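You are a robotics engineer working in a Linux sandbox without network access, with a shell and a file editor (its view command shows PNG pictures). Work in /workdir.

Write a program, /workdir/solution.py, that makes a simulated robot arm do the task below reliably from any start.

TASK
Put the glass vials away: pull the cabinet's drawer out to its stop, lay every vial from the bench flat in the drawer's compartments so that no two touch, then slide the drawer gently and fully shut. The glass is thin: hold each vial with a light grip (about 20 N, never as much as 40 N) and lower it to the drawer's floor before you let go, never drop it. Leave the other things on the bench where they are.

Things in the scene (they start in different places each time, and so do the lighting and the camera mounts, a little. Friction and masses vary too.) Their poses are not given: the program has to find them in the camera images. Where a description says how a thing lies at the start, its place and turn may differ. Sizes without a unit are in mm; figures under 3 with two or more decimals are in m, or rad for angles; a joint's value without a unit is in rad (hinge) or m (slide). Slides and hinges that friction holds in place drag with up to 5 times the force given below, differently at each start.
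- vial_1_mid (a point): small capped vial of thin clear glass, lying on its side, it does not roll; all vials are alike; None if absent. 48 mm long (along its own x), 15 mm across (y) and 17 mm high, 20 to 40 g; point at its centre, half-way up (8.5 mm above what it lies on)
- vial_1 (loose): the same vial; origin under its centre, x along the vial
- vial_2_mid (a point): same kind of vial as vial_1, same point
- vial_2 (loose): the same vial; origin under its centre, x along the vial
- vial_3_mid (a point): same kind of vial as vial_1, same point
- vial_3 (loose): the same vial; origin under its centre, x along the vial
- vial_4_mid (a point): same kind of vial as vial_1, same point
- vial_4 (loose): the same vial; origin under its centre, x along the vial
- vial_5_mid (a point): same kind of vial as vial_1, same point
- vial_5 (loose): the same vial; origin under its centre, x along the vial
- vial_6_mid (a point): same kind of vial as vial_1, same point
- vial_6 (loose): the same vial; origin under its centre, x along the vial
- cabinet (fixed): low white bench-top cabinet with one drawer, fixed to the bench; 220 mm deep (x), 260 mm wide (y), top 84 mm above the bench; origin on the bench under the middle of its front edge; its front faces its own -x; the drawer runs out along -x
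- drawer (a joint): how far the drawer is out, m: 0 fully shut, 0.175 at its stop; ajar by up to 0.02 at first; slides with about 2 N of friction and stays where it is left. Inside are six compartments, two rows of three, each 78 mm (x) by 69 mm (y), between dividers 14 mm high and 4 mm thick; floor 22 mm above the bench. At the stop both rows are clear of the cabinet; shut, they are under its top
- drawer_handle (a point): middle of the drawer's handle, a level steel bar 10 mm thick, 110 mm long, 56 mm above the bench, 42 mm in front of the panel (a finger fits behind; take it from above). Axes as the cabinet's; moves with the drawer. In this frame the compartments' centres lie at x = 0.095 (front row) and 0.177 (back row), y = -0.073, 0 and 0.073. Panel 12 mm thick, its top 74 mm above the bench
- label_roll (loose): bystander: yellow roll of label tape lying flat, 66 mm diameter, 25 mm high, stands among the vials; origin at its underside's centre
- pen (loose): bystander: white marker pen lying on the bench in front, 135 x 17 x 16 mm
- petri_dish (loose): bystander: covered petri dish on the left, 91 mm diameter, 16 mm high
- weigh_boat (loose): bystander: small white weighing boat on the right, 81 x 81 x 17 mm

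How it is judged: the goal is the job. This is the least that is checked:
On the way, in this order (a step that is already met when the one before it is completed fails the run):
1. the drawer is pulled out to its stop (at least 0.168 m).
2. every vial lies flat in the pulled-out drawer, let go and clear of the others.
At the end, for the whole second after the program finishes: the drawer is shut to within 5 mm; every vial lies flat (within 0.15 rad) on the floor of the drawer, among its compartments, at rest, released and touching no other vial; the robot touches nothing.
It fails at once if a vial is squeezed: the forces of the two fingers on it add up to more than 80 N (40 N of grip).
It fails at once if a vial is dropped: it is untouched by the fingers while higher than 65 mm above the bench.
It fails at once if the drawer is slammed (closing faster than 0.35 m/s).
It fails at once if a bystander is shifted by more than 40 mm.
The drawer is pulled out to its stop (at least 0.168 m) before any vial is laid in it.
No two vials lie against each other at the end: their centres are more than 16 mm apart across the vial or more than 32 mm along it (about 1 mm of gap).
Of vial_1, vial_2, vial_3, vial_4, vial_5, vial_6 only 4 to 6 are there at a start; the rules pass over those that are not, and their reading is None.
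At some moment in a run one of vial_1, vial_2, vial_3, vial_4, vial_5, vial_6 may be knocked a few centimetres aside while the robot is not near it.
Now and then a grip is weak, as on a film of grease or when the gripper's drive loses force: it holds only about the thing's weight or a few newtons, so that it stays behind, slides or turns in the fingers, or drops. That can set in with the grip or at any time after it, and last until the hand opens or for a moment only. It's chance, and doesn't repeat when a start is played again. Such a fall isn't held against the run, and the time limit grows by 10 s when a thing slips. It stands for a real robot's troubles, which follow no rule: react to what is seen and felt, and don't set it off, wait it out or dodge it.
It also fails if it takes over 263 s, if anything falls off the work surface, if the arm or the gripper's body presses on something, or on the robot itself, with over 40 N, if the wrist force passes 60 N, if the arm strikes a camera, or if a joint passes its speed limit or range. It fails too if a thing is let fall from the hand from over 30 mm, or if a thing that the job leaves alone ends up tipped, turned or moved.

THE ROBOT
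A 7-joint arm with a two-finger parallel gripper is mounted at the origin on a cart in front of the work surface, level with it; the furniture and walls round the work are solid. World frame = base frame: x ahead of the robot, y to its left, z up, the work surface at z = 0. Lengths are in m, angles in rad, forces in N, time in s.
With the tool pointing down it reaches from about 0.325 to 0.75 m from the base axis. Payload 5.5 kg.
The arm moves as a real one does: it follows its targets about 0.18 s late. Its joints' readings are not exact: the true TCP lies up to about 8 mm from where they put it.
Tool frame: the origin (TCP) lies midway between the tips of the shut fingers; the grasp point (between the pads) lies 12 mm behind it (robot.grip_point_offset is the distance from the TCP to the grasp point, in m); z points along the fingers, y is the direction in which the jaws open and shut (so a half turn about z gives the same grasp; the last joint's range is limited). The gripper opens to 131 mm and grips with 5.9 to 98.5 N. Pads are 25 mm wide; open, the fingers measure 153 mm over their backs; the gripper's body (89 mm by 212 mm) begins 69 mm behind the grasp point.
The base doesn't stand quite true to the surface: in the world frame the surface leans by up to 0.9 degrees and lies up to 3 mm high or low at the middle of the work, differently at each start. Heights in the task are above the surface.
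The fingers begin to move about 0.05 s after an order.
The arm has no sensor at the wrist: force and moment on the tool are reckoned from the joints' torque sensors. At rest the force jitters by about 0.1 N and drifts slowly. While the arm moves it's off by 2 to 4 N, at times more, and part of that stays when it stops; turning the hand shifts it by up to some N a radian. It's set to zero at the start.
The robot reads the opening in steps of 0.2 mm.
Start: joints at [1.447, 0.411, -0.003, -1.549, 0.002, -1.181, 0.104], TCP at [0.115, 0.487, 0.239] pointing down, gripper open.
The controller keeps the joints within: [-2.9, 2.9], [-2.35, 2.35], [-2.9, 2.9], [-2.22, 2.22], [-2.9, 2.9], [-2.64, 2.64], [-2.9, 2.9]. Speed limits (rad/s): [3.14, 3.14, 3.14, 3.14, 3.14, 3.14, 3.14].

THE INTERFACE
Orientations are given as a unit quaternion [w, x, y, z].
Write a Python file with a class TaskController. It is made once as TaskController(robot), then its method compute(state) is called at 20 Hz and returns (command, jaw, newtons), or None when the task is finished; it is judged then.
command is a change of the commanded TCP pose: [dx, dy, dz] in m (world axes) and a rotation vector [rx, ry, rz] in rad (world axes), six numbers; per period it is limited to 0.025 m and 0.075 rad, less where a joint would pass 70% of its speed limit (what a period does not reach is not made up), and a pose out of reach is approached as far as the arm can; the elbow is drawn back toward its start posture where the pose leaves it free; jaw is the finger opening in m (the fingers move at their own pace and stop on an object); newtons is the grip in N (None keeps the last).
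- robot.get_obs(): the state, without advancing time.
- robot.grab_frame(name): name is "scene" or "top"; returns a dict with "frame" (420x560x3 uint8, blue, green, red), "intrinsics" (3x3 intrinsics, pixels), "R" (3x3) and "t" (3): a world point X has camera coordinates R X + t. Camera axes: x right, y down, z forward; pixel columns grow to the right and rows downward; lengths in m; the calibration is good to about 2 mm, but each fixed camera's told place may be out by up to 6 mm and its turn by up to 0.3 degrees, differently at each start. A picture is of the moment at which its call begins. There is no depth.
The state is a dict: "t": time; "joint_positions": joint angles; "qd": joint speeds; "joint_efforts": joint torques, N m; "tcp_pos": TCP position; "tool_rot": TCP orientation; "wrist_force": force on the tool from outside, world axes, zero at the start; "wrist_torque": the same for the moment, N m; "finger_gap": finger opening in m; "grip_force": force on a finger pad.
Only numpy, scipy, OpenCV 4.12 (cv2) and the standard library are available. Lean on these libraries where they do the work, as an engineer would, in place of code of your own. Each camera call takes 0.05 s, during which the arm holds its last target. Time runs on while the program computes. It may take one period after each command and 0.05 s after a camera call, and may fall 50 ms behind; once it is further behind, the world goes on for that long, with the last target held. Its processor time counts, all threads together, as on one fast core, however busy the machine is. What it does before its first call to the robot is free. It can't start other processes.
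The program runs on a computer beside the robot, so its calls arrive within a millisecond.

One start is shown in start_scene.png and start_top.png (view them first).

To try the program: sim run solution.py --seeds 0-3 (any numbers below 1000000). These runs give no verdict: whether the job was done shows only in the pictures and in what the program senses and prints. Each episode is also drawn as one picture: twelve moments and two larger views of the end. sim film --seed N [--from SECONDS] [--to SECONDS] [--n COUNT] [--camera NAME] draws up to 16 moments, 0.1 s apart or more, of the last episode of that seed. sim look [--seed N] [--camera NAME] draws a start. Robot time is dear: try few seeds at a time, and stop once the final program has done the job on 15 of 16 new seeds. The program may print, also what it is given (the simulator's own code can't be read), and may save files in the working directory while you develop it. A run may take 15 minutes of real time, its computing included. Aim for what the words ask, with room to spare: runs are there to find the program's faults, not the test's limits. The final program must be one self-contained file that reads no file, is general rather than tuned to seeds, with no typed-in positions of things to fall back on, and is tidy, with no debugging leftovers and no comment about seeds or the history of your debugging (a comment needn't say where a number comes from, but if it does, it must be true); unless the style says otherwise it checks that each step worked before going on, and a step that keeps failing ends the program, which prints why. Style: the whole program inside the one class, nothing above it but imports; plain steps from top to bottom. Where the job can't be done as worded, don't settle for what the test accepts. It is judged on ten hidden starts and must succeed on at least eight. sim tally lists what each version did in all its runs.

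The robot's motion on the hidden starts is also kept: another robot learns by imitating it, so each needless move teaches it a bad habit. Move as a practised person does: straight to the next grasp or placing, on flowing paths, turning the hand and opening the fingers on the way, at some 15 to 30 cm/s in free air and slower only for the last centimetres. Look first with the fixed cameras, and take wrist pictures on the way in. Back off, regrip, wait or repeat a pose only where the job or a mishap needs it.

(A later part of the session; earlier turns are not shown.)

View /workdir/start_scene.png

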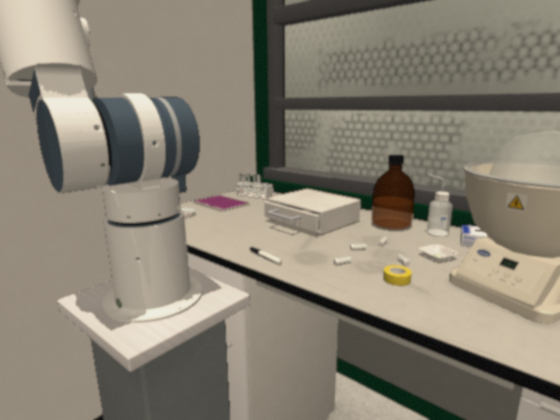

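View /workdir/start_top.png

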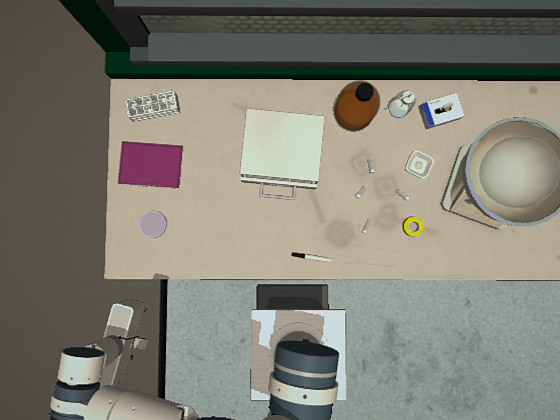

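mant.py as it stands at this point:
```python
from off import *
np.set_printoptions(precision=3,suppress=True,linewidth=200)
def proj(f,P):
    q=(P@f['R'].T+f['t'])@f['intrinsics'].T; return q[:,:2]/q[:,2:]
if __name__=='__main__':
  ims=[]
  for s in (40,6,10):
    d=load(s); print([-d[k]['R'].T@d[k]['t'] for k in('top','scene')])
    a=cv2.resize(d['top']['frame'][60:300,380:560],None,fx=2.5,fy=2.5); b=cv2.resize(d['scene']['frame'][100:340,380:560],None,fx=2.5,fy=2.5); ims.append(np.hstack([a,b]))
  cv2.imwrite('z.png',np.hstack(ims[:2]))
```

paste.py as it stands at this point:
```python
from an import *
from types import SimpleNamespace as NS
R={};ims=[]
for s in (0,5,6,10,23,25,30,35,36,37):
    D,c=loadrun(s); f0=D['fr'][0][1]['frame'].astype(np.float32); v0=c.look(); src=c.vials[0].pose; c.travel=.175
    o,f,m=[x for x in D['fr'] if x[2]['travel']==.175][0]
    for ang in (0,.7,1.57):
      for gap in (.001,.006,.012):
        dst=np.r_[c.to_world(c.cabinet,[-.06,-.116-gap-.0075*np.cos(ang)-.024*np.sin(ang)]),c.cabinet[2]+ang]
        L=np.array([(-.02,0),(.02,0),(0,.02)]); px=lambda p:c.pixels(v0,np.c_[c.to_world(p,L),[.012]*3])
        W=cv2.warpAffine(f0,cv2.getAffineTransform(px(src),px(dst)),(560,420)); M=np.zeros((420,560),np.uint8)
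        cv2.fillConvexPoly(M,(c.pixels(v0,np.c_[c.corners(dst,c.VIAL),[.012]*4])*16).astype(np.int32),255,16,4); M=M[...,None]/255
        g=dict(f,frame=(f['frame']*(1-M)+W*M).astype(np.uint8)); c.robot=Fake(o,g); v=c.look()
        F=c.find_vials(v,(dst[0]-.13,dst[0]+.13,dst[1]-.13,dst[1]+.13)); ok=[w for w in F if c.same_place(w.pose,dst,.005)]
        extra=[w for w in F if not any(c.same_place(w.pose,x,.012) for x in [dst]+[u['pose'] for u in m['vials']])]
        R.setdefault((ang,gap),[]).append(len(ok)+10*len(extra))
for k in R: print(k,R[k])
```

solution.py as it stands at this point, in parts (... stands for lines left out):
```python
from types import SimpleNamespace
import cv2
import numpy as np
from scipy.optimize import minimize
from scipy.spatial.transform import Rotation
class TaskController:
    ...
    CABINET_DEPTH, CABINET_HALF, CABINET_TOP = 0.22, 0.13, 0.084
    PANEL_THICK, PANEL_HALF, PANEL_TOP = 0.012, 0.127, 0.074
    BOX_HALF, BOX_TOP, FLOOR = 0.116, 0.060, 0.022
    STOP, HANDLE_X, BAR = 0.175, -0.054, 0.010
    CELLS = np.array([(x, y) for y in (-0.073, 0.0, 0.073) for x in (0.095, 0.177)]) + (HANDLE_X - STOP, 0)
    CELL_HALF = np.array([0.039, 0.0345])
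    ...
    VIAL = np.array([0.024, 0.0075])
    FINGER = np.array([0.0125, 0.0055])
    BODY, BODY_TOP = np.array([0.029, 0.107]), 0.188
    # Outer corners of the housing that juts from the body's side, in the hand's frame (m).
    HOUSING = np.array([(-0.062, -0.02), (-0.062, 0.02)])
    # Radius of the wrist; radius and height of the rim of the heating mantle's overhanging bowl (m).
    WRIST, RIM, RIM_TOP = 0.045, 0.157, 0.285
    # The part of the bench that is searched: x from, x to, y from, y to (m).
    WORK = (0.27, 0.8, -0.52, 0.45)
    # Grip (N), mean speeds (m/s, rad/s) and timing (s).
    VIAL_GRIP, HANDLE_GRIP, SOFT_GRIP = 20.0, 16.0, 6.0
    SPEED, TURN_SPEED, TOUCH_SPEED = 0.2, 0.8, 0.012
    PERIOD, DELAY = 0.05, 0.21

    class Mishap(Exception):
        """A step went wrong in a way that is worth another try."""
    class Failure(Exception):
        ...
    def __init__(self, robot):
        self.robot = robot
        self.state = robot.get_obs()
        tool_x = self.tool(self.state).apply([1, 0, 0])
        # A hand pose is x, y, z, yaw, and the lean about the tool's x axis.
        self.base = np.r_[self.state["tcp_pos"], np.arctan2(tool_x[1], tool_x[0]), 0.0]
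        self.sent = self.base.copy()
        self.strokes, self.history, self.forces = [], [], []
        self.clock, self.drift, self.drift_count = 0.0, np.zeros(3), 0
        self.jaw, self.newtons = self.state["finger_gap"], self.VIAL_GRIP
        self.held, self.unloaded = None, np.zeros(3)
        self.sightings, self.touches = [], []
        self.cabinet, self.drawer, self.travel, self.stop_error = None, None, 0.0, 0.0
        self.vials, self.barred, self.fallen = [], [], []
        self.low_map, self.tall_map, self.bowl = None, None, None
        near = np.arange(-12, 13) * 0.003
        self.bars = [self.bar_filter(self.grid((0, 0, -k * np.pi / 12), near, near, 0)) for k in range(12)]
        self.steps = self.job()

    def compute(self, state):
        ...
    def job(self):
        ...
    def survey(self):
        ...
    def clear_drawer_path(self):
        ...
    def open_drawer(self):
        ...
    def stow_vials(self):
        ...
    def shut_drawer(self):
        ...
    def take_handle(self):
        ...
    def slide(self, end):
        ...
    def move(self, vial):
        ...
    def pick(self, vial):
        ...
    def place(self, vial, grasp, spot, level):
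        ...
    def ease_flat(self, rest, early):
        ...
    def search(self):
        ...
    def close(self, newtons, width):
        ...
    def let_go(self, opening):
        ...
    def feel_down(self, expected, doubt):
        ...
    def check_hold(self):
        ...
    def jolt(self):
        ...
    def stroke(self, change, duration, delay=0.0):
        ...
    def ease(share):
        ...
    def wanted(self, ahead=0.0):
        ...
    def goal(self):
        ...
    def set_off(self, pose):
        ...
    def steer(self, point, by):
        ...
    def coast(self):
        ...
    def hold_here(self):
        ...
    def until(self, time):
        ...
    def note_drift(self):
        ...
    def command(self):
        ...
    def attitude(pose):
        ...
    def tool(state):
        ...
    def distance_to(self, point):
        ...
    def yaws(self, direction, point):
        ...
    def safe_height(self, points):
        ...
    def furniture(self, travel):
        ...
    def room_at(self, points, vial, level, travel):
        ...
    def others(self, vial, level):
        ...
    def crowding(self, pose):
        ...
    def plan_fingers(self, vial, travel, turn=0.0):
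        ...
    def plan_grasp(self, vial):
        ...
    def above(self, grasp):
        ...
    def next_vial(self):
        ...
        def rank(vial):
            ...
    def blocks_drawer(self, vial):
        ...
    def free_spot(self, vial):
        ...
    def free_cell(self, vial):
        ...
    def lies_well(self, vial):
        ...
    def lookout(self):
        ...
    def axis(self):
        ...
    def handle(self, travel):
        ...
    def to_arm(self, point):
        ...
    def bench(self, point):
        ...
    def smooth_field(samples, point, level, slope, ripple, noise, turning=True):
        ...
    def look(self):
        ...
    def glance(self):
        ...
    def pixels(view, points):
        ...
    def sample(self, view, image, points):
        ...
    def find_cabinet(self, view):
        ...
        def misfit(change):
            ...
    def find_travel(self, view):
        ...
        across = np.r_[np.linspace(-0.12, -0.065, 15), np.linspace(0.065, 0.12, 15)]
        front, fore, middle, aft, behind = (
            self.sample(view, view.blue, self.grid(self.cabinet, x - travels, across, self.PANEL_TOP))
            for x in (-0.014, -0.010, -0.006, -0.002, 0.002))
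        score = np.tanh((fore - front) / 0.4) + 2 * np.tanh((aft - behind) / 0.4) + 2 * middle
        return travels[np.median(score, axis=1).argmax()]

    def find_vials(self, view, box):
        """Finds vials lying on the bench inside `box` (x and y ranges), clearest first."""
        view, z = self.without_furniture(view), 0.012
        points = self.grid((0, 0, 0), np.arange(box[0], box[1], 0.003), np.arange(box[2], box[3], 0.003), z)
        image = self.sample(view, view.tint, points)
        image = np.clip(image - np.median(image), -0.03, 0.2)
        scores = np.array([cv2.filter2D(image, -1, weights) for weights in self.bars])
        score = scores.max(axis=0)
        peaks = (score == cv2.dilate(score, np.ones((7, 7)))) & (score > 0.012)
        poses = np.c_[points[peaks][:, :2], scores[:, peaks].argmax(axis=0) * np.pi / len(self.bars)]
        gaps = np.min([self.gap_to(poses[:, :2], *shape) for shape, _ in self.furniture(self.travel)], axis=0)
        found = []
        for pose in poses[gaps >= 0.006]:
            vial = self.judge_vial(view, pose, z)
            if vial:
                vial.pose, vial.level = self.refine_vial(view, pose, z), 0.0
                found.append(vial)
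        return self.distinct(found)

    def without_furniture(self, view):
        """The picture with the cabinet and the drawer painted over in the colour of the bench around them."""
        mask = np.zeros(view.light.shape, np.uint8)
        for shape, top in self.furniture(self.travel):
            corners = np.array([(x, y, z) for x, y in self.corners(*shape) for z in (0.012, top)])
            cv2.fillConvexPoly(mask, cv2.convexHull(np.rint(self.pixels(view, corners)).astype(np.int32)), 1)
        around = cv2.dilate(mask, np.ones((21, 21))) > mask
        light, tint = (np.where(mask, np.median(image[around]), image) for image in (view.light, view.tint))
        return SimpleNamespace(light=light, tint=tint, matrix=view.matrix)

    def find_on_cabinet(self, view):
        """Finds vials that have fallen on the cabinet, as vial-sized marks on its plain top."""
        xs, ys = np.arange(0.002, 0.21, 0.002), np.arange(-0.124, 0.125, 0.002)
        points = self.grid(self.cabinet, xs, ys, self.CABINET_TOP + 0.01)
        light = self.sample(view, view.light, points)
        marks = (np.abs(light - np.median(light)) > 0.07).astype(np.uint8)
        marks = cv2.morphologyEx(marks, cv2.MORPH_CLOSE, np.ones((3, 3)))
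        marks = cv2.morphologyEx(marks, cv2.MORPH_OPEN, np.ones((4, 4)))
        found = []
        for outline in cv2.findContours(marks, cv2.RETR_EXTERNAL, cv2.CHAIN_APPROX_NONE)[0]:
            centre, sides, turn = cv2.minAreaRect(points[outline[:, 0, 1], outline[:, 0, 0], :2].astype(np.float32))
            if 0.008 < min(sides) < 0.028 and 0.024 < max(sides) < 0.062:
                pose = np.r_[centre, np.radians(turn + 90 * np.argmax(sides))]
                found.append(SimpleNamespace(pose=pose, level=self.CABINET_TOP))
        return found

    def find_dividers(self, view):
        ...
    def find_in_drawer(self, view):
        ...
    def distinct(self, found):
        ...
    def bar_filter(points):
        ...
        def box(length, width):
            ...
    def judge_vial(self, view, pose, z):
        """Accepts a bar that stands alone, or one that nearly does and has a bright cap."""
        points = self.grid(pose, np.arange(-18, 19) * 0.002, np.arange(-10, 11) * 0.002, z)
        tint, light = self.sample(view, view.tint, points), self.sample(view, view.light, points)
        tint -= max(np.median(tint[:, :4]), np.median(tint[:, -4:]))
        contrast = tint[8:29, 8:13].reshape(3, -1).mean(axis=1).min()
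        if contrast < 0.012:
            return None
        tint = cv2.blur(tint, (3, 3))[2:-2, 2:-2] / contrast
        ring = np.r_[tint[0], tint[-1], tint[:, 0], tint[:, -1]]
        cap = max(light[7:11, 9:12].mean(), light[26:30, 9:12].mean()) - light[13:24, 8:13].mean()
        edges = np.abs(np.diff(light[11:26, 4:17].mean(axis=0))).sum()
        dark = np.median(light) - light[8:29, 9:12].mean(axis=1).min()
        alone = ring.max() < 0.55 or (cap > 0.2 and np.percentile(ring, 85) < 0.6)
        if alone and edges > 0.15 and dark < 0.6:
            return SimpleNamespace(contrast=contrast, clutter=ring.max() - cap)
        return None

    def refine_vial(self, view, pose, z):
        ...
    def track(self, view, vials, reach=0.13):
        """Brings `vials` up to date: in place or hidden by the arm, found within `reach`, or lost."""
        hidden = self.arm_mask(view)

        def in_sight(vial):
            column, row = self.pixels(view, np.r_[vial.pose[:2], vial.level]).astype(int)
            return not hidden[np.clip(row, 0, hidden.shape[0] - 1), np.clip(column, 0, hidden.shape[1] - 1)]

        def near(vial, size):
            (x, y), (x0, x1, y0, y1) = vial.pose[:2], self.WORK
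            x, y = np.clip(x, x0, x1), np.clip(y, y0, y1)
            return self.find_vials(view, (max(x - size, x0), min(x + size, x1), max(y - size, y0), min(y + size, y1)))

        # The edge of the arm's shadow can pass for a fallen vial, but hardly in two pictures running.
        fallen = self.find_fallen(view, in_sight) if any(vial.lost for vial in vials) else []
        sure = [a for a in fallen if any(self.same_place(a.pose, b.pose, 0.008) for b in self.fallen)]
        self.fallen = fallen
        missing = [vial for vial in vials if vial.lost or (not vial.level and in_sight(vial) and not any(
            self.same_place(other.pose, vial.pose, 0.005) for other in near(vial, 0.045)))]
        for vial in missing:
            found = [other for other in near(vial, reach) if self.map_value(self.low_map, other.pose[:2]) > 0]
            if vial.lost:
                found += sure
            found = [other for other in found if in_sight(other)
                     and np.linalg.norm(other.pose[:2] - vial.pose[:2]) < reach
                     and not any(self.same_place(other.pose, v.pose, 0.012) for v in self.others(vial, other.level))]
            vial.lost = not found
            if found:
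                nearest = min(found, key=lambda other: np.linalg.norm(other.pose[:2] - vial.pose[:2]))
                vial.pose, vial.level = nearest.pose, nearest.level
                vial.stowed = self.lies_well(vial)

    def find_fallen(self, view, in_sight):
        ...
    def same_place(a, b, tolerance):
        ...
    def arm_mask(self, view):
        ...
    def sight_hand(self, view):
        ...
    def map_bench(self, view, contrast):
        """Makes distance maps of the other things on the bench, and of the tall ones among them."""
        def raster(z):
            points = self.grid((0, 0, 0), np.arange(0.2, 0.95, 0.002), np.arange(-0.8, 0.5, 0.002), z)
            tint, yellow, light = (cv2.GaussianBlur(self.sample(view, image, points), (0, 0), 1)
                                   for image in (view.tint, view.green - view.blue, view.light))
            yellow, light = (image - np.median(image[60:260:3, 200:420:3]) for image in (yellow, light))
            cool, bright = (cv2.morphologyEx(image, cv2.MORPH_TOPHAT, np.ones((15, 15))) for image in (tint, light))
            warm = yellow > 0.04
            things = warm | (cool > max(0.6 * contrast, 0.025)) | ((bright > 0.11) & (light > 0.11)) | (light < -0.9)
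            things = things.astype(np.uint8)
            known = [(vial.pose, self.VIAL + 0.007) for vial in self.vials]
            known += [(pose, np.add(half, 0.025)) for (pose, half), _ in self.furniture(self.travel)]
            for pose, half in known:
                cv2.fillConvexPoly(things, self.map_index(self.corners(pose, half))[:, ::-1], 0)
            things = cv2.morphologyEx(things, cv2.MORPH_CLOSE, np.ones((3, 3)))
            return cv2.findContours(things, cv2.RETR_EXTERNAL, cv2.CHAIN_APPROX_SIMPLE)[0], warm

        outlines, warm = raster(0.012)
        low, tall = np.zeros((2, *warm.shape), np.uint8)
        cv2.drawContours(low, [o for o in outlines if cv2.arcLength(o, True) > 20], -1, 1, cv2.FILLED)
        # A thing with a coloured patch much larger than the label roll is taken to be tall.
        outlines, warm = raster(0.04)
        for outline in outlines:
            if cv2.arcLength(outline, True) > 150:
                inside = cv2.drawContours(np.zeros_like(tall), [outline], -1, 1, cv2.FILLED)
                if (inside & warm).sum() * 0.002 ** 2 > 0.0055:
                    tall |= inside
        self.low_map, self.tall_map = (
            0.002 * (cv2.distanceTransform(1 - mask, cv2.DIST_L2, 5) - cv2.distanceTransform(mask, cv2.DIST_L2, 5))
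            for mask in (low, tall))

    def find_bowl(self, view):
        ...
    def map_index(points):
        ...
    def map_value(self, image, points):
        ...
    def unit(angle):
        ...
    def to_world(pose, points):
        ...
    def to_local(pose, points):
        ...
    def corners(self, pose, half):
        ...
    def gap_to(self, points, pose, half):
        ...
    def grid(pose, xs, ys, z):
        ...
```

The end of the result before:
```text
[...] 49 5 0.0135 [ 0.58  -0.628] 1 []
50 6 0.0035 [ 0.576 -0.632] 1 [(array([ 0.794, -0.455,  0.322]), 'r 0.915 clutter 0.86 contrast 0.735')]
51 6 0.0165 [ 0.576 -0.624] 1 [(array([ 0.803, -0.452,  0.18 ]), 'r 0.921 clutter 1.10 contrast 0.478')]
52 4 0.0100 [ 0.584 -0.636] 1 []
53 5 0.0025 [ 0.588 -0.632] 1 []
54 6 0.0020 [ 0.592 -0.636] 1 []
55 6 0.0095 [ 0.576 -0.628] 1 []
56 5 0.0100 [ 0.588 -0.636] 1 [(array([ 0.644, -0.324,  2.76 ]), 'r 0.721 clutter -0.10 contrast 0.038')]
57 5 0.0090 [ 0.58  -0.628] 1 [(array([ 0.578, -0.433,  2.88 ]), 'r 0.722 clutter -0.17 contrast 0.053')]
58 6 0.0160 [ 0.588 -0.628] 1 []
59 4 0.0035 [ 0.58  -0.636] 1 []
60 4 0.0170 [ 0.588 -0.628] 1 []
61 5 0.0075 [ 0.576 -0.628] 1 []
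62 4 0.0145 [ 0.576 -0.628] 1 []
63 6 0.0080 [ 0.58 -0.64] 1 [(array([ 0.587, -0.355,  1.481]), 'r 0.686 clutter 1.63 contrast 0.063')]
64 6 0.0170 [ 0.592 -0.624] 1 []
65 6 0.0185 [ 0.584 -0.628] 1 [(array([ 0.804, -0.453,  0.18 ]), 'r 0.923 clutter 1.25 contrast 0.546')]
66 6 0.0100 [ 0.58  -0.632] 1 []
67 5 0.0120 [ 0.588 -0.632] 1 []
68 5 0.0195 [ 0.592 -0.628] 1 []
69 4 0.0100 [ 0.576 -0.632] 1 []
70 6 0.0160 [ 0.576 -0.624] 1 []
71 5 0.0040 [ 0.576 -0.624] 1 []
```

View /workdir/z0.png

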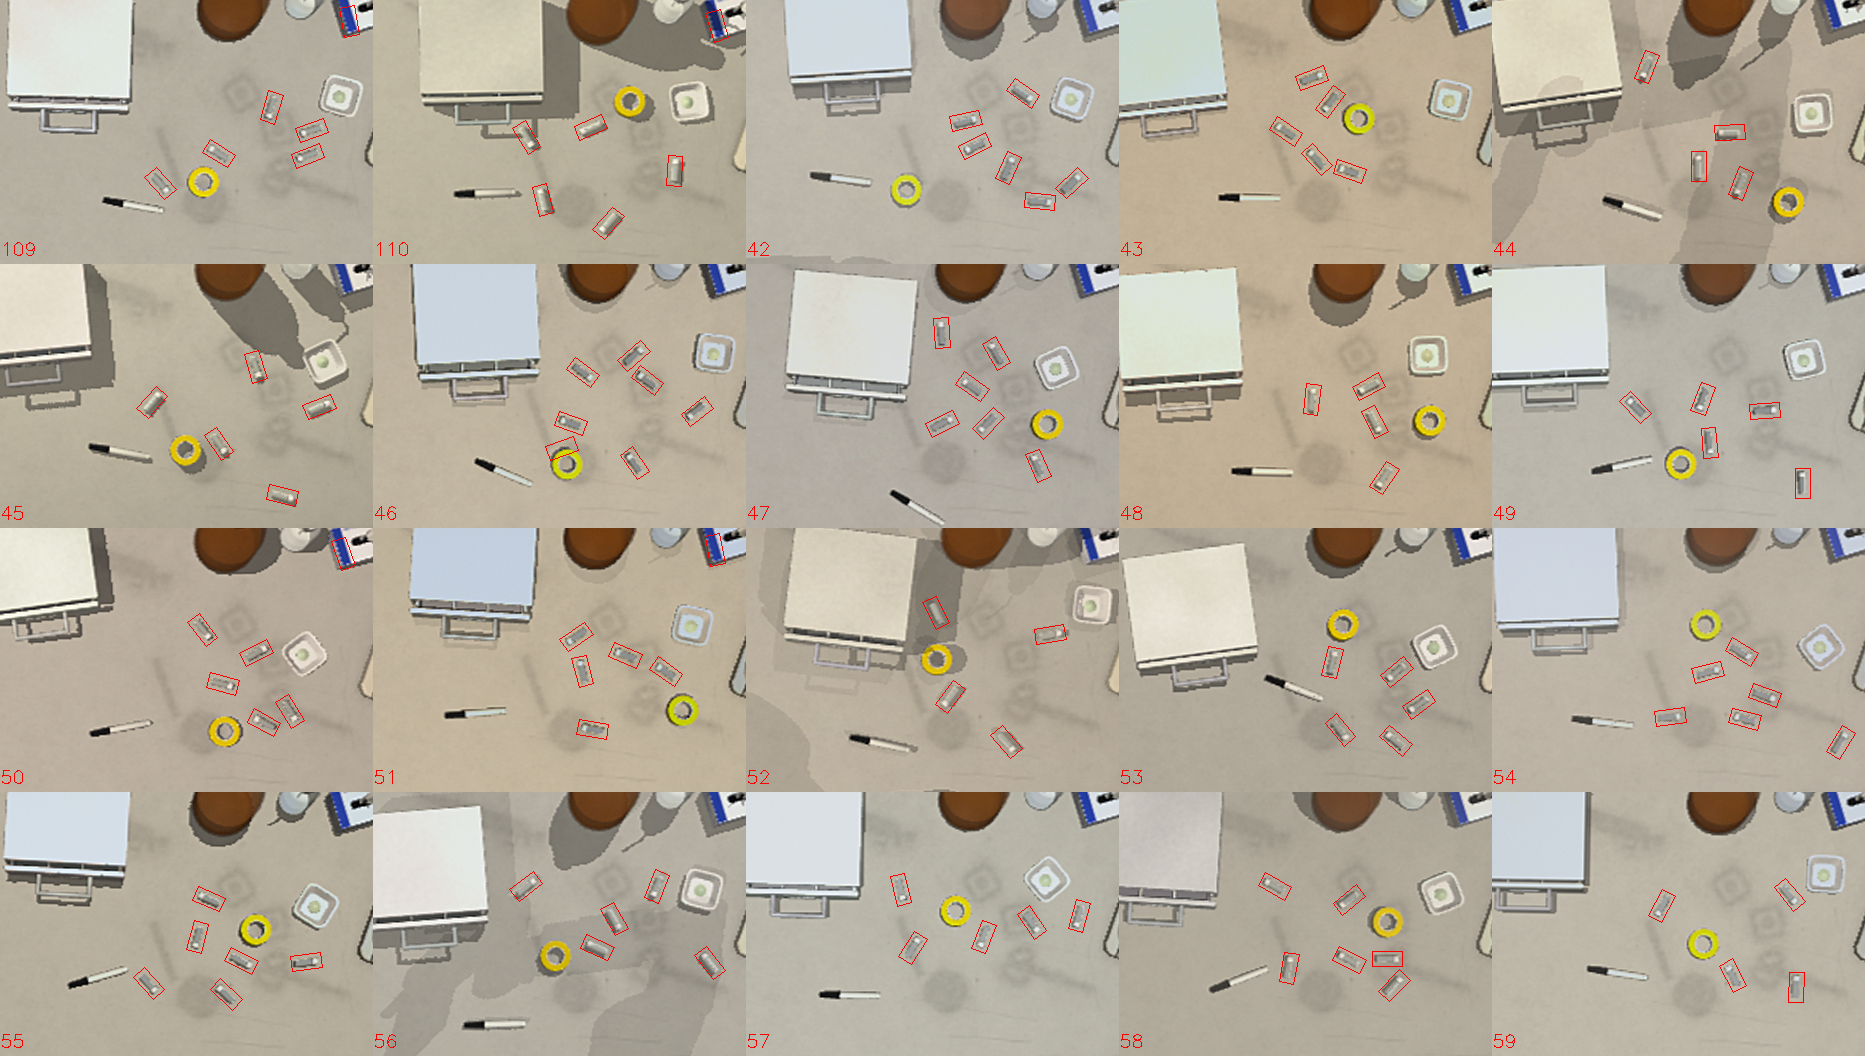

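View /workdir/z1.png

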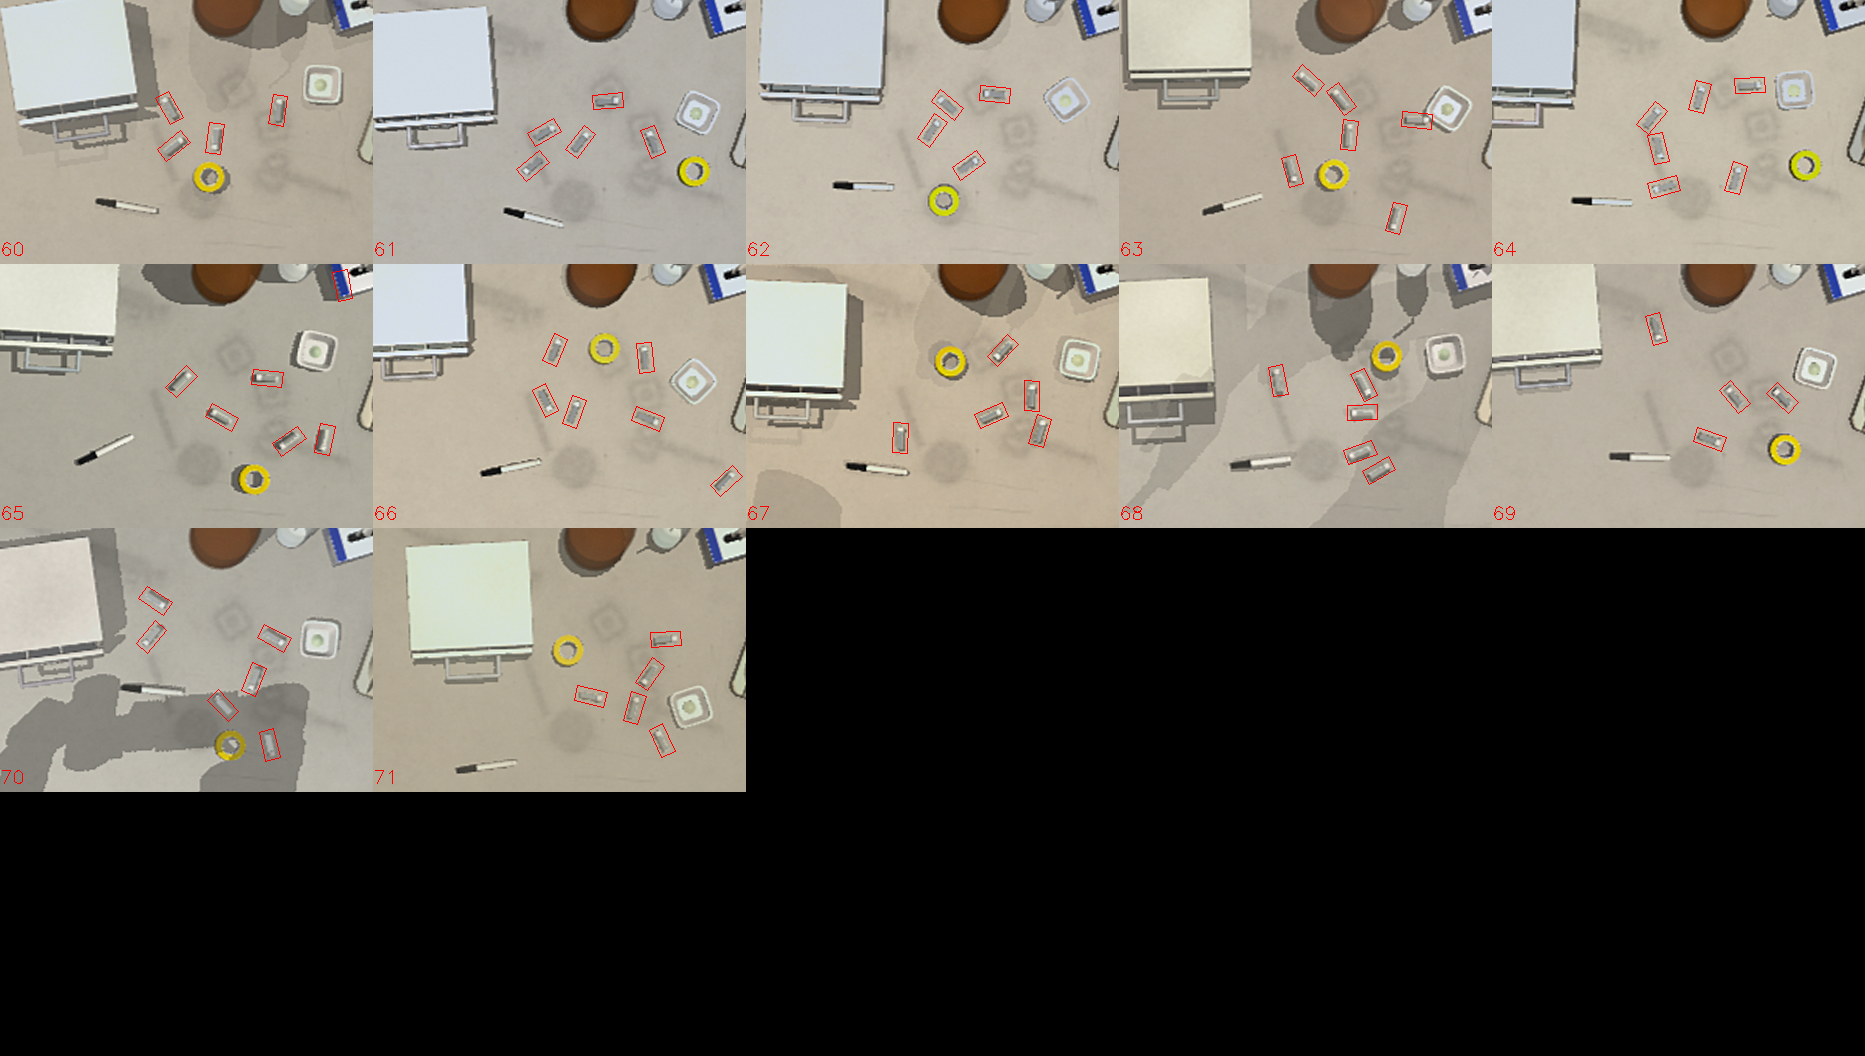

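```bash
cd /workdir && export OMP_NUM_THREADS=1; cat > m6.py <<'P'
from mant import *
TR=[];FA=[]
def feat(c,view,pose,z=.012):
    points=c.grid(pose,np.arange(-18,19)*.002,np.arange(-10,11)*.002,z)
    tint,light=c.sample(view,view.tint,points),c.sample(view,view.light,points); Y=c.sample(view,view.green-view.blue,points)
    tint-=max(np.median(tint[:,:4]),np.median(tint[:,-4:])); con=tint[8:29,8:13].reshape(3,-1).mean(axis=1).min()
    if con<.008: return None
    neg=tint[8:29,7:14].min(); t=cv2.blur(tint,(3,3))[2:-2,2:-2]/con; ring=np.r_[t[0],t[-1],t[:,0],t[:,-1]]
    cap=max(light[7:11,9:12].mean(),light[26:30,9:12].mean())-light[13:24,8:13].mean()
    return np.r_[con,ring.max(),np.percentile(ring,85),cap,np.abs(np.diff(light[11:26,4:17].mean(axis=0))).sum(),np.median(light)-light[8:29,9:12].mean(axis=1).min(),neg,Y[8:29,7:14].max()-np.median(Y)]
for s in list(range(72))+[109,110]:
    c=make(s); v=c.look(); good=[w.pose for w in c.vials if np.hypot(*w.pose[:2])<.8]; C=[]
    j=c.judge_vial; c.judge_vial=lambda view,pose,z:(C.append(pose),j(view,pose,z))[1]; c.find_vials(v,c.WORK)
    w=c.without_furniture(v); w.green,w.blue=v.green,v.blue; t=[]
    for p in C:
        f=feat(c,w,p)
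        if f is None or np.hypot(*p[:2])>.79: continue
        if any(np.linalg.norm(p[:2]-g[:2])<.012 for g in good): t.append(np.r_[s,p[:2],f])
        elif not any(c.gap_to(p[:2],g,c.VIAL)<.004 for g in good): FA.append(np.r_[s,p[:2],f])
    t=np.array(t); TR+=list(np.c_[t,t[:,3]/np.median(t[:,3])])
TR,FA=np.array(TR),np.array(FA); np.savez('feat.npz',TR=TR,FA=FA)
print('s x y con ringmax ring85 cap edges dark neg yellow ratio',len(TR),len(FA)); print(np.percentile(TR,[0,1,5,50,95,99,100],axis=0))
print(TR[np.argsort(-TR[:,4])][:14])
k=(FA[:,5]<.85)&(FA[:,8]<.7)&((FA[:,4]<.8)|(FA[:,6]>.12)); print(FA[k][np.argsort(FA[k][:,5])][:45])
P
python3 m6.py
```

```text
s x y con ringmax ring85 cap edges dark neg yellow ratio 376 855
[[  0.      0.324  -0.475   0.022   0.023  -0.     -0.053   0.3    -0.245  -0.039  -0.015   0.661]
 [  0.      0.35   -0.431   0.024   0.03    0.006   0.035   0.367  -0.126  -0.026  -0.01    0.698]
 [  3.      0.381  -0.383   0.029   0.041   0.012   0.176   0.453  -0.023  -0.015  -0.004   0.836]
 [ 37.      0.528  -0.211   0.058   0.092   0.033   0.302   0.674   0.1    -0.001   0.007   1.   ]
 [ 70.      0.663  -0.049   0.126   0.231   0.088   0.4     1.041   0.234   0.012   0.017   1.182]
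 [110.      0.7    -0.03    0.142   0.343   0.162   0.448   1.186   0.33    0.021   0.023   1.371]
 [110.      0.714  -0.016   0.17    1.935   0.29    0.473   1.364   0.349   0.043   0.028   1.773]]
[[63.     0.588 -0.355  0.063  1.935  0.179  0.301  0.675  0.08  -0.002  0.006  1.023]
 [24.     0.66  -0.124  0.045  0.469  0.29   0.287  0.914  0.295 -0.024  0.009  0.925]
 [24.     0.591 -0.169  0.038  0.439  0.156  0.308  0.862  0.296 -0.026  0.008  0.78 ]
 [24.     0.549 -0.265  0.087  0.406  0.193  0.341  0.771  0.311  0.011 -0.005  1.773]
 [13.     0.552 -0.169  0.024  0.322  0.067  0.287  0.467  0.121 -0.004  0.01   0.826]
 [13.     0.528 -0.241  0.027  0.321  0.048  0.304  0.68   0.057  0.005  0.003  0.944]
 [24.     0.606 -0.091  0.049  0.295  0.192  0.375  1.185  0.349 -0.026 -0.006  1.   ]
 [45.     0.342 -0.319  0.036  0.287  0.067  0.241  0.746  0.004  0.005  0.009  1.   ]
 [10.     0.693 -0.142  0.034  0.27   0.076  0.257  0.662  0.002  0.01   0.007  0.855]
 [65.     0.462 -0.337  0.031  0.267  0.106  0.255  0.989  0.021  0.009  0.003  1.068]
 [56.     0.474 -0.439  0.027  0.266  0.079  0.077  0.84  -0.026  0.003 -0.     0.7  ]
 [14.     0.696 -0.121  0.038  0.259  0.051  0.329  0.767  0.076  0.006  0.001  0.944]
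 [20.     0.519 -0.232  0.022  0.253  0.059  0.097  0.865 -0.045 -0.006  0.012  0.841]
 [28.     0.456 -0.259  0.038  0.252  0.085  0.425  1.077  0.107 -0.005  0.008  1.   ]]
[[27.     0.408  0.083  0.056  1.518  0.079  0.13   1.217 -0.154 -0.014  0.01 ]
 [11.     0.48   0.437  0.02   3.411  0.082  0.123  0.09   0.357 -0.044  0.032]
 [ 2.     0.453  0.026  0.017  1.435  0.093  0.136  1.506 -0.007 -0.007  0.002]
 [17.     0.612 -0.013  0.018  0.665  0.1    0.012  1.012  0.431  0.005  0.013]
 [13.     0.486  0.44   0.015  3.72   0.143  0.14   0.464  0.259 -0.018  0.023]
 [46.     0.444 -0.109  0.018  1.77   0.147  0.306  1.068  0.412 -0.731  1.541]
 [50.     0.489  0.443  0.018  3.844  0.166  0.134  0.928  0.634 -0.023  0.021]
 [50.     0.471  0.443  0.021  3.247  0.192  0.141  0.924  0.696 -0.021  0.023]
 [62.     0.447 -0.136  0.013  2.51   0.229  0.187  1.113  0.187 -0.466  0.984]
 [17.     0.657 -0.427  0.068  1.755  0.23   0.135  0.669 -0.089 -0.066  0.026]
 [10.     0.501 -0.229  0.015  2.462  0.238  0.179  1.064  0.272 -0.553  0.904]
 [45.     0.429 -0.004  0.017  1.524  0.288  0.136  1.054  0.028 -0.01   0.007]
 [19.     0.654 -0.436  0.052  1.727  0.304  0.141  0.8   -0.058 -0.054  0.027]
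 [47.     0.42   0.389  0.016  3.939  0.309  0.154  0.939  0.5   -0.033  0.033]
 [68.     0.615 -0.31   0.012  2.381  0.348  0.289  0.846  0.364 -0.231  0.353]
 [57.     0.405  0.437  0.016  1.921  0.35   0.123  0.777  0.338 -0.075  0.022]
 [ 1.     0.366 -0.229  0.009  5.418  0.383  0.292  1.103  0.423 -0.738  1.275]
 [11.     0.384 -0.241  0.01   3.565  0.389  0.143  1.135  0.377 -0.653  1.077]
 [33.     0.426 -0.241  0.01   2.738  0.396  0.13   1.155  0.304 -0.572  1.044]
 [16.     0.642 -0.442  0.062  1.863  0.42   0.13   0.654 -0.05  -0.066  0.019]
 [44.     0.621 -0.442  0.033  1.62   0.455  0.134  0.853 -0.093 -0.027  0.02 ]
 [58.     0.522 -0.508  0.023  0.697  0.462  0.027  0.543 -0.184  0.001  0.015]
 [63.     0.429 -0.16   0.01   2.851  0.468  0.202  0.705  0.302 -0.305  0.513]
 [55.     0.621 -0.43   0.071  1.825  0.479  0.124  0.748 -0.054 -0.044  0.029]
 [43.     0.612 -0.196  0.011  3.69   0.514  0.26   1.071  0.203 -0.663  1.445]
 [23.     0.66  -0.319  0.01   3.525  0.565  0.349  0.748  0.039 -0.214  0.32 ]
 [ 5.     0.633 -0.448  0.111  1.46   0.576  0.127  0.551  0.16  -0.073  0.035]
 [69.     0.63  -0.451  0.034  2.005  0.592  0.185  0.624  0.155 -0.032  0.018]
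 [16.     0.378 -0.235  0.012  2.06   0.633  0.303  1.268  0.396 -0.73   1.406]
 [63.     0.633 -0.46   0.044  1.876  0.671  0.16   0.73   0.077 -0.042  0.013]
 [ 9.     0.657 -0.412  0.038  2.002  0.722  0.159  0.715  0.038 -0.075  0.048]
 [27.     0.645 -0.418  0.038  1.797  0.752  0.177  0.873 -0.051 -0.048  0.023]]
```

```bash
cd /workdir && export OMP_NUM_THREADS=1; python3 - <<'P'
s=open('solution.py').read()
def rep(a,b,n=1):
    global s
    assert s.count(a)==n,(a,s.count(a))
    s=s.replace(a,b)
rep('''    # The part of the bench that is searched: x from, x to, y from, y to (m).
    WORK = (0.27, 0.8, -0.52, 0.45)
''','''    # The part of the bench that is searched: x from, x to, y from, y to, and distance from the base (m).
    WORK, REACH = (0.27, 0.8, -0.52, 0.45), 0.78
''')
rep("poses[gaps >= 0.006]:","poses[(gaps >= 0.006) & (np.linalg.norm(poses[:, :2], axis=1) < self.REACH)]:")
rep('''        if contrast < 0.012:
            return None
''','''        # Glass is bluer than the fringe round a yellow thing, and far less blue than paint.
        if not (0.021 if tint[8:29, 7:14].min() < -0.2 else 0.012) < contrast < 0.3:
            return None
''')
rep("(cap > 0.2 and","(cap > 0.22 and")
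open('solution.py','w').write(s)
P
cat > paste2.py <<'P'
from mant import *
from types import SimpleNamespace as NS
rng=np.random.default_rng(1); R={}; ims=[]
for s in range(2,72,2):
  for kind in ('vial','vial','thing'):
    c=make(s); f=c.robot.f; f0=f['frame'].astype(np.float32); v0=c.look(); o=c.robot.o
    def spr(src,dst,half,img):
        L=np.array([(-.02,0),(.02,0),(0,.02)]); px=lambda p:c.pixels(v0,np.c_[c.to_world(p,L),[.012]*3])
        W=cv2.warpAffine(f0,cv2.getAffineTransform(px(src),px(dst)),(560,420),flags=cv2.INTER_CUBIC); M=np.zeros((420,560),np.uint8)
        cv2.fillConvexPoly(M,(c.pixels(v0,np.c_[c.corners(dst,half),[.012]*4])*16).astype(np.int32),255,16,4); M=M[...,None]/255
        return img*(1-M)+W*M
    edge=np.array([(x,y) for x in np.linspace(-1,1,9) for y in(-1,0,1)])*c.VIAL; dst=None
    for _ in range(300):
        v=c.vials[rng.integers(len(c.vials))]; d=c.unit(rng.uniform(0,6.28)); da=rng.normal()*.4
        for k in np.arange(0,.07,.001):
            p=v.pose+np.r_[k*d,da*k/.05]; P=c.to_world(p,edge); gv=min(c.gap_to(P,w.pose,c.VIAL).min() for w in c.vials if w is not v); gt=c.map_value(c.low_map,P).min()
            if min(gv,gt)<.0012: break
        if k>.012 and (gv if kind=='vial' else gt)<.0012: dst=p; break
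    if dst is None: continue
    M=np.zeros((420,560),np.uint8); cv2.fillConvexPoly(M,c.pixels(v0,np.c_[c.corners(v.pose,c.VIAL+.006),[.012]*4]).round().astype(np.int32),255)
    img=spr(v.pose,dst,c.VIAL+.001,cv2.inpaint(f['frame'],M,3,0).astype(np.float32)); c.robot=Fake(o,dict(f,frame=np.clip(img,0,255).astype(np.uint8)))
    truth=[dst if w is v else w.pose for w in c.vials]; view=c.look(); c.track(view,c.vials); c.track(view,c.vials,1.)
    nl=sum(w.lost for w in c.vials); bad=sum(not w.lost and not any(c.same_place(w.pose,t,.005) for t in truth) for w in c.vials)
    room=max([max(c.plan_fingers(w,.175,t).room for t in(0,np.pi/2)) for w in c.vials if not w.lost and np.linalg.norm(w.pose[:2]-dst[:2])<(.055 if kind=='vial' else .01)]+[-.099])
    R.setdefault(kind,[]).append('%d%d/%d'%(nl,bad,room*1e3))
    if nl or bad:
        g=c.grid(np.r_[dst[:2],0],np.arange(.07,-.07,-.0006),np.arange(.07,-.07,-.0006),.012); im=c.sample(view,c.robot.f['frame'],g)
        for w in c.vials:
            if not w.lost: P=c.corners(w.pose,c.VIAL+.003)-dst[:2]; cv2.polylines(im,[((.07-P[:,::-1])/.0006).astype(np.int32)],True,(0,0,255))
        cv2.putText(im,'%d l%d b%d'%(s,nl,bad),(0,15),0,.5,(255,0,0)); ims.append(im)
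for k in R: print(k,len(R[k]),sum(r[:2]=='00' for r in R[k]),' '.join(R[k]))
ims=ims[:32]+[ims[0]*0]*7; cv2.imwrite('z.png',np.vstack([np.hstack(ims[i*8:i*8+8]) for i in range(len(ims)//8)]))
P
python3 paste2.py
```

View /workdir/z.png

```text
vial 68 49 00/11 00/11 00/11 00/11 00/11 00/11 00/11 00/11 00/11 00/11 10/11 00/11 00/11 00/11 00/11 00/11 00/11 00/10 10/11 10/11 00/11 00/10 00/11 00/11 01/9 00/11 00/11 00/11 00/11 10/11 00/11 00/11 00/11 00/11 00/11 00/11 00/11 00/11 00/11 00/11 00/11 10/11 10/11 10/11 10/11 00/11 00/11 10/11 00/11 10/11 20/-99 00/8 10/11 20/-99 00/11 00/11 00/11 10/11 00/11 00/10 00/11 10/11 00/11 00/11 00/11 10/11 10/11 01/11
thing 33 28 00/5 00/9 00/11 10/-99 00/11 00/-2 00/5 10/-99 10/-99 00/8 10/-99 00/-2 00/-2 10/-99 00/2 00/9 00/10 00/4 00/10 00/2 00/2 00/11 00/10 00/4 00/9 00/9 00/-4 00/11 00/11 00/11 00/5 00/7 00/5
```

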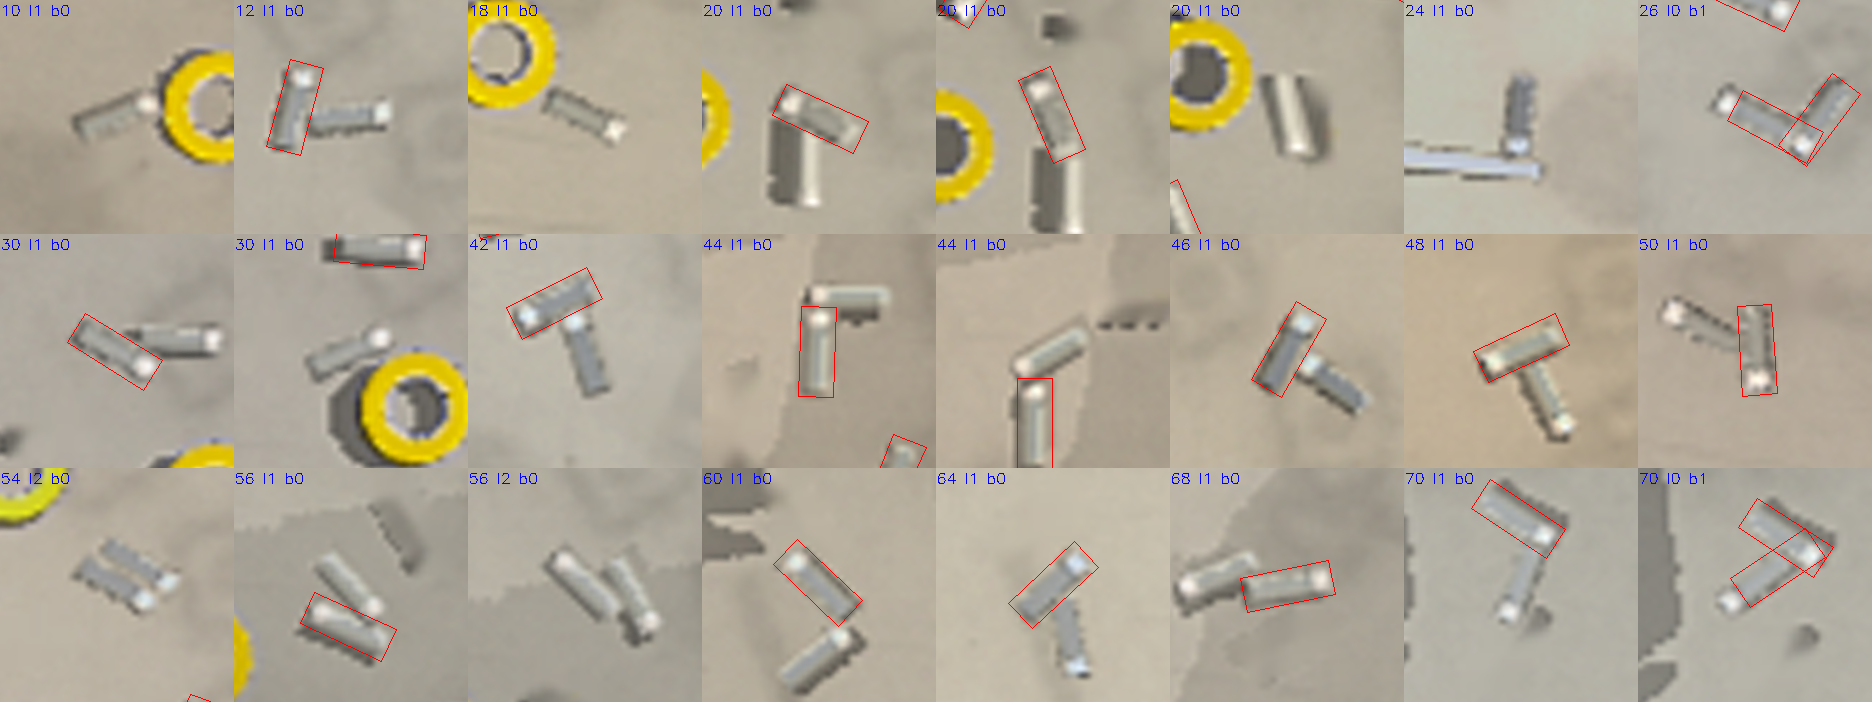

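```bash
cd /workdir && export OMP_NUM_THREADS=1; cp solution.py v10.py; python3 - <<'P'
s=open('solution.py').read()
def rep(a,b,n=1):
    global s
    assert s.count(a)==n,(a,s.count(a))
    s=s.replace(a,b)
rep('''    def find_vials(self, view, box):
        """Finds vials lying on the bench inside `box` (x and y ranges), clearest first."""
        view, z = self.without_furniture(view), 0.012
''','''    def find_vials(self, view, box, known=()):
        """Finds vials on the bench inside `box` (x and y ranges), other than the `known` ones, clearest first."""
        view, z = self.paint_over(view, known), 0.012
''')
a=s.index("    def without_furniture"); b=s.index("    def find_on_cabinet")
s=s[:a]+'''    def paint_over(self, view, vials):
        """Gives the furniture, the mapped things and `vials` the bench's tint, so that a vial beside them stands out."""
        mask = np.zeros(view.light.shape, np.uint8)
        for shape, top in self.furniture(self.travel) + [((vial.pose, self.VIAL), 0.012) for vial in vials]:
            corners = np.array([(x, y, z) for x, y in self.corners(*shape) for z in (0.012, top)])
            cv2.fillConvexPoly(mask, cv2.convexHull(np.rint(self.pixels(view, corners)).astype(np.int32)), 1)
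        around = cv2.dilate(mask, np.ones((21, 21))) > mask
        for outline in self.things:
            cv2.fillPoly(mask, [np.rint(self.pixels(view, outline)).astype(np.int32)], 1)
        tint = np.where(mask, np.median(view.tint[around]), view.tint)
        return SimpleNamespace(light=view.light, tint=tint, matrix=view.matrix)

'''+s[b:]
rep("self.vials, self.barred, self.fallen = [], [], []","self.vials, self.barred, self.fallen, self.things = [], [], [], []")
rep('''            return cv2.findContours(things, cv2.RETR_EXTERNAL, cv2.CHAIN_APPROX_SIMPLE)[0], warm

        outlines, warm = raster(0.012)
        low, tall = np.zeros((2, *warm.shape), np.uint8)
        cv2.drawContours(low, [o for o in outlines if cv2.arcLength(o, True) > 20], -1, 1, cv2.FILLED)
''','''            outlines = cv2.findContours(things, cv2.RETR_EXTERNAL, cv2.CHAIN_APPROX_SIMPLE)[0]
            return points, [outline for outline in outlines if cv2.arcLength(outline, True) > 20], warm

        points, outlines, warm = raster(0.012)
        self.things = [points[outline[:, 0, 1], outline[:, 0, 0]] for outline in outlines]
        low, tall = np.zeros((2, *warm.shape), np.uint8)
        cv2.drawContours(low, outlines, -1, 1, cv2.FILLED)
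''')
rep("        outlines, warm = raster(0.04)","        _, outlines, warm = raster(0.04)")
rep('''            return self.find_vials(view, (max(x - size, x0), min(x + size, x1), max(y - size, y0), min(y + size, y1)))
''','''            box = max(x - size, x0), min(x + size, x1), max(y - size, y0), min(y + size, y1)
            return self.find_vials(view, box, self.others(vial, 0.0) + [v for v in knocked if v is not vial])
''')
rep('''        missing = [vial for vial in vials if vial.lost or (not vial.level and in_sight(vial) and not any(
            self.same_place(other.pose, vial.pose, 0.005) for other in near(vial, 0.045)))]
        for vial in missing:
            found = [other for other in near(vial, reach) if self.map_value(self.low_map, other.pose[:2]) > 0]
            if vial.lost:
                found += sure
''','''        knocked = [vial for vial in vials if not (vial.lost or vial.level) and in_sight(vial)]
        knocked = [vial for vial in knocked
                   if not any(self.same_place(other.pose, vial.pose, 0.005) for other in near(vial, 0.045))]
        # A vial may show only once another that was knocked against it has been found.
        for vial in knocked * min(len(knocked), 2) + [vial for vial in vials if vial.lost]:
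            found = near(vial, reach) + (sure if vial.lost else [])
''')
open('solution.py','w').write(s)
P
python3 paste2.py; python3 paste.py
```

View /workdir/z.png

```text
vial 68 68 00/11 00/10 00/11 00/11 00/11 00/11 00/11 00/11 00/9 00/11 00/11 00/11 00/11 00/11 00/11 00/11 00/11 00/10 00/6 00/11 00/11 00/10 00/11 00/11 00/11 00/11 00/9 00/11 00/11 00/9 00/11 00/11 00/11 00/11 00/11 00/11 00/11 00/11 00/11 00/11 00/11 00/11 00/11 00/11 00/11 00/11 00/11 00/11 00/11 00/11 00/9 00/8 00/11 00/10 00/11 00/11 00/11 00/10 00/11 00/11 00/11 00/11 00/11 00/11 00/11 00/11 00/11 00/11
thing 33 33 00/5 00/9 00/11 00/11 00/11 00/2 00/5 00/10 00/4 00/8 00/11 00/-2 00/-2 00/5 00/2 00/8 00/10 00/5 00/9 00/6 00/2 00/11 00/10 00/4 00/9 00/11 00/-6 00/11 00/11 00/10 00/5 00/11 00/7
(0, 0.001) [1, 1, 1, 1, 1, 1, 1, 1, 1, 1]
(0, 0.006) [1, 1, 1, 1, 1, 1, 1, 1, 1, 1]
(0, 0.012) [1, 1, 1, 1, 1, 1, 1, 1, 1, 1]
(0.7, 0.001) [1, 1, 1, 1, 1, 1, 1, 1, 1, 1]
(0.7, 0.006) [1, 1, 1, 1, 1, 1, 1, 1, 1, 1]
(0.7, 0.012) [1, 1, 1, 1, 1, 1, 1, 1, 1, 1]
(1.57, 0.001) [1, 1, 1, 1, 1, 1, 1, 1, 1, 1]
(1.57, 0.006) [1, 1, 1, 1, 1, 1, 1, 1, 1, 1]
(1.57, 0.012) [1, 1, 1, 1, 1, 1, 1, 1, 1, 1]
Traceback (most recent call last):
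  File "/workdir/paste2.py", line 32, in <module>
    ims=ims[:32]+[ims[0]*0]*7; cv2.imwrite('z.png',np.vstack([np.hstack(ims[i*8:i*8+8]) for i in range(len(ims)//8)]))
                  ~~~^^^
IndexError: list index out of range
```

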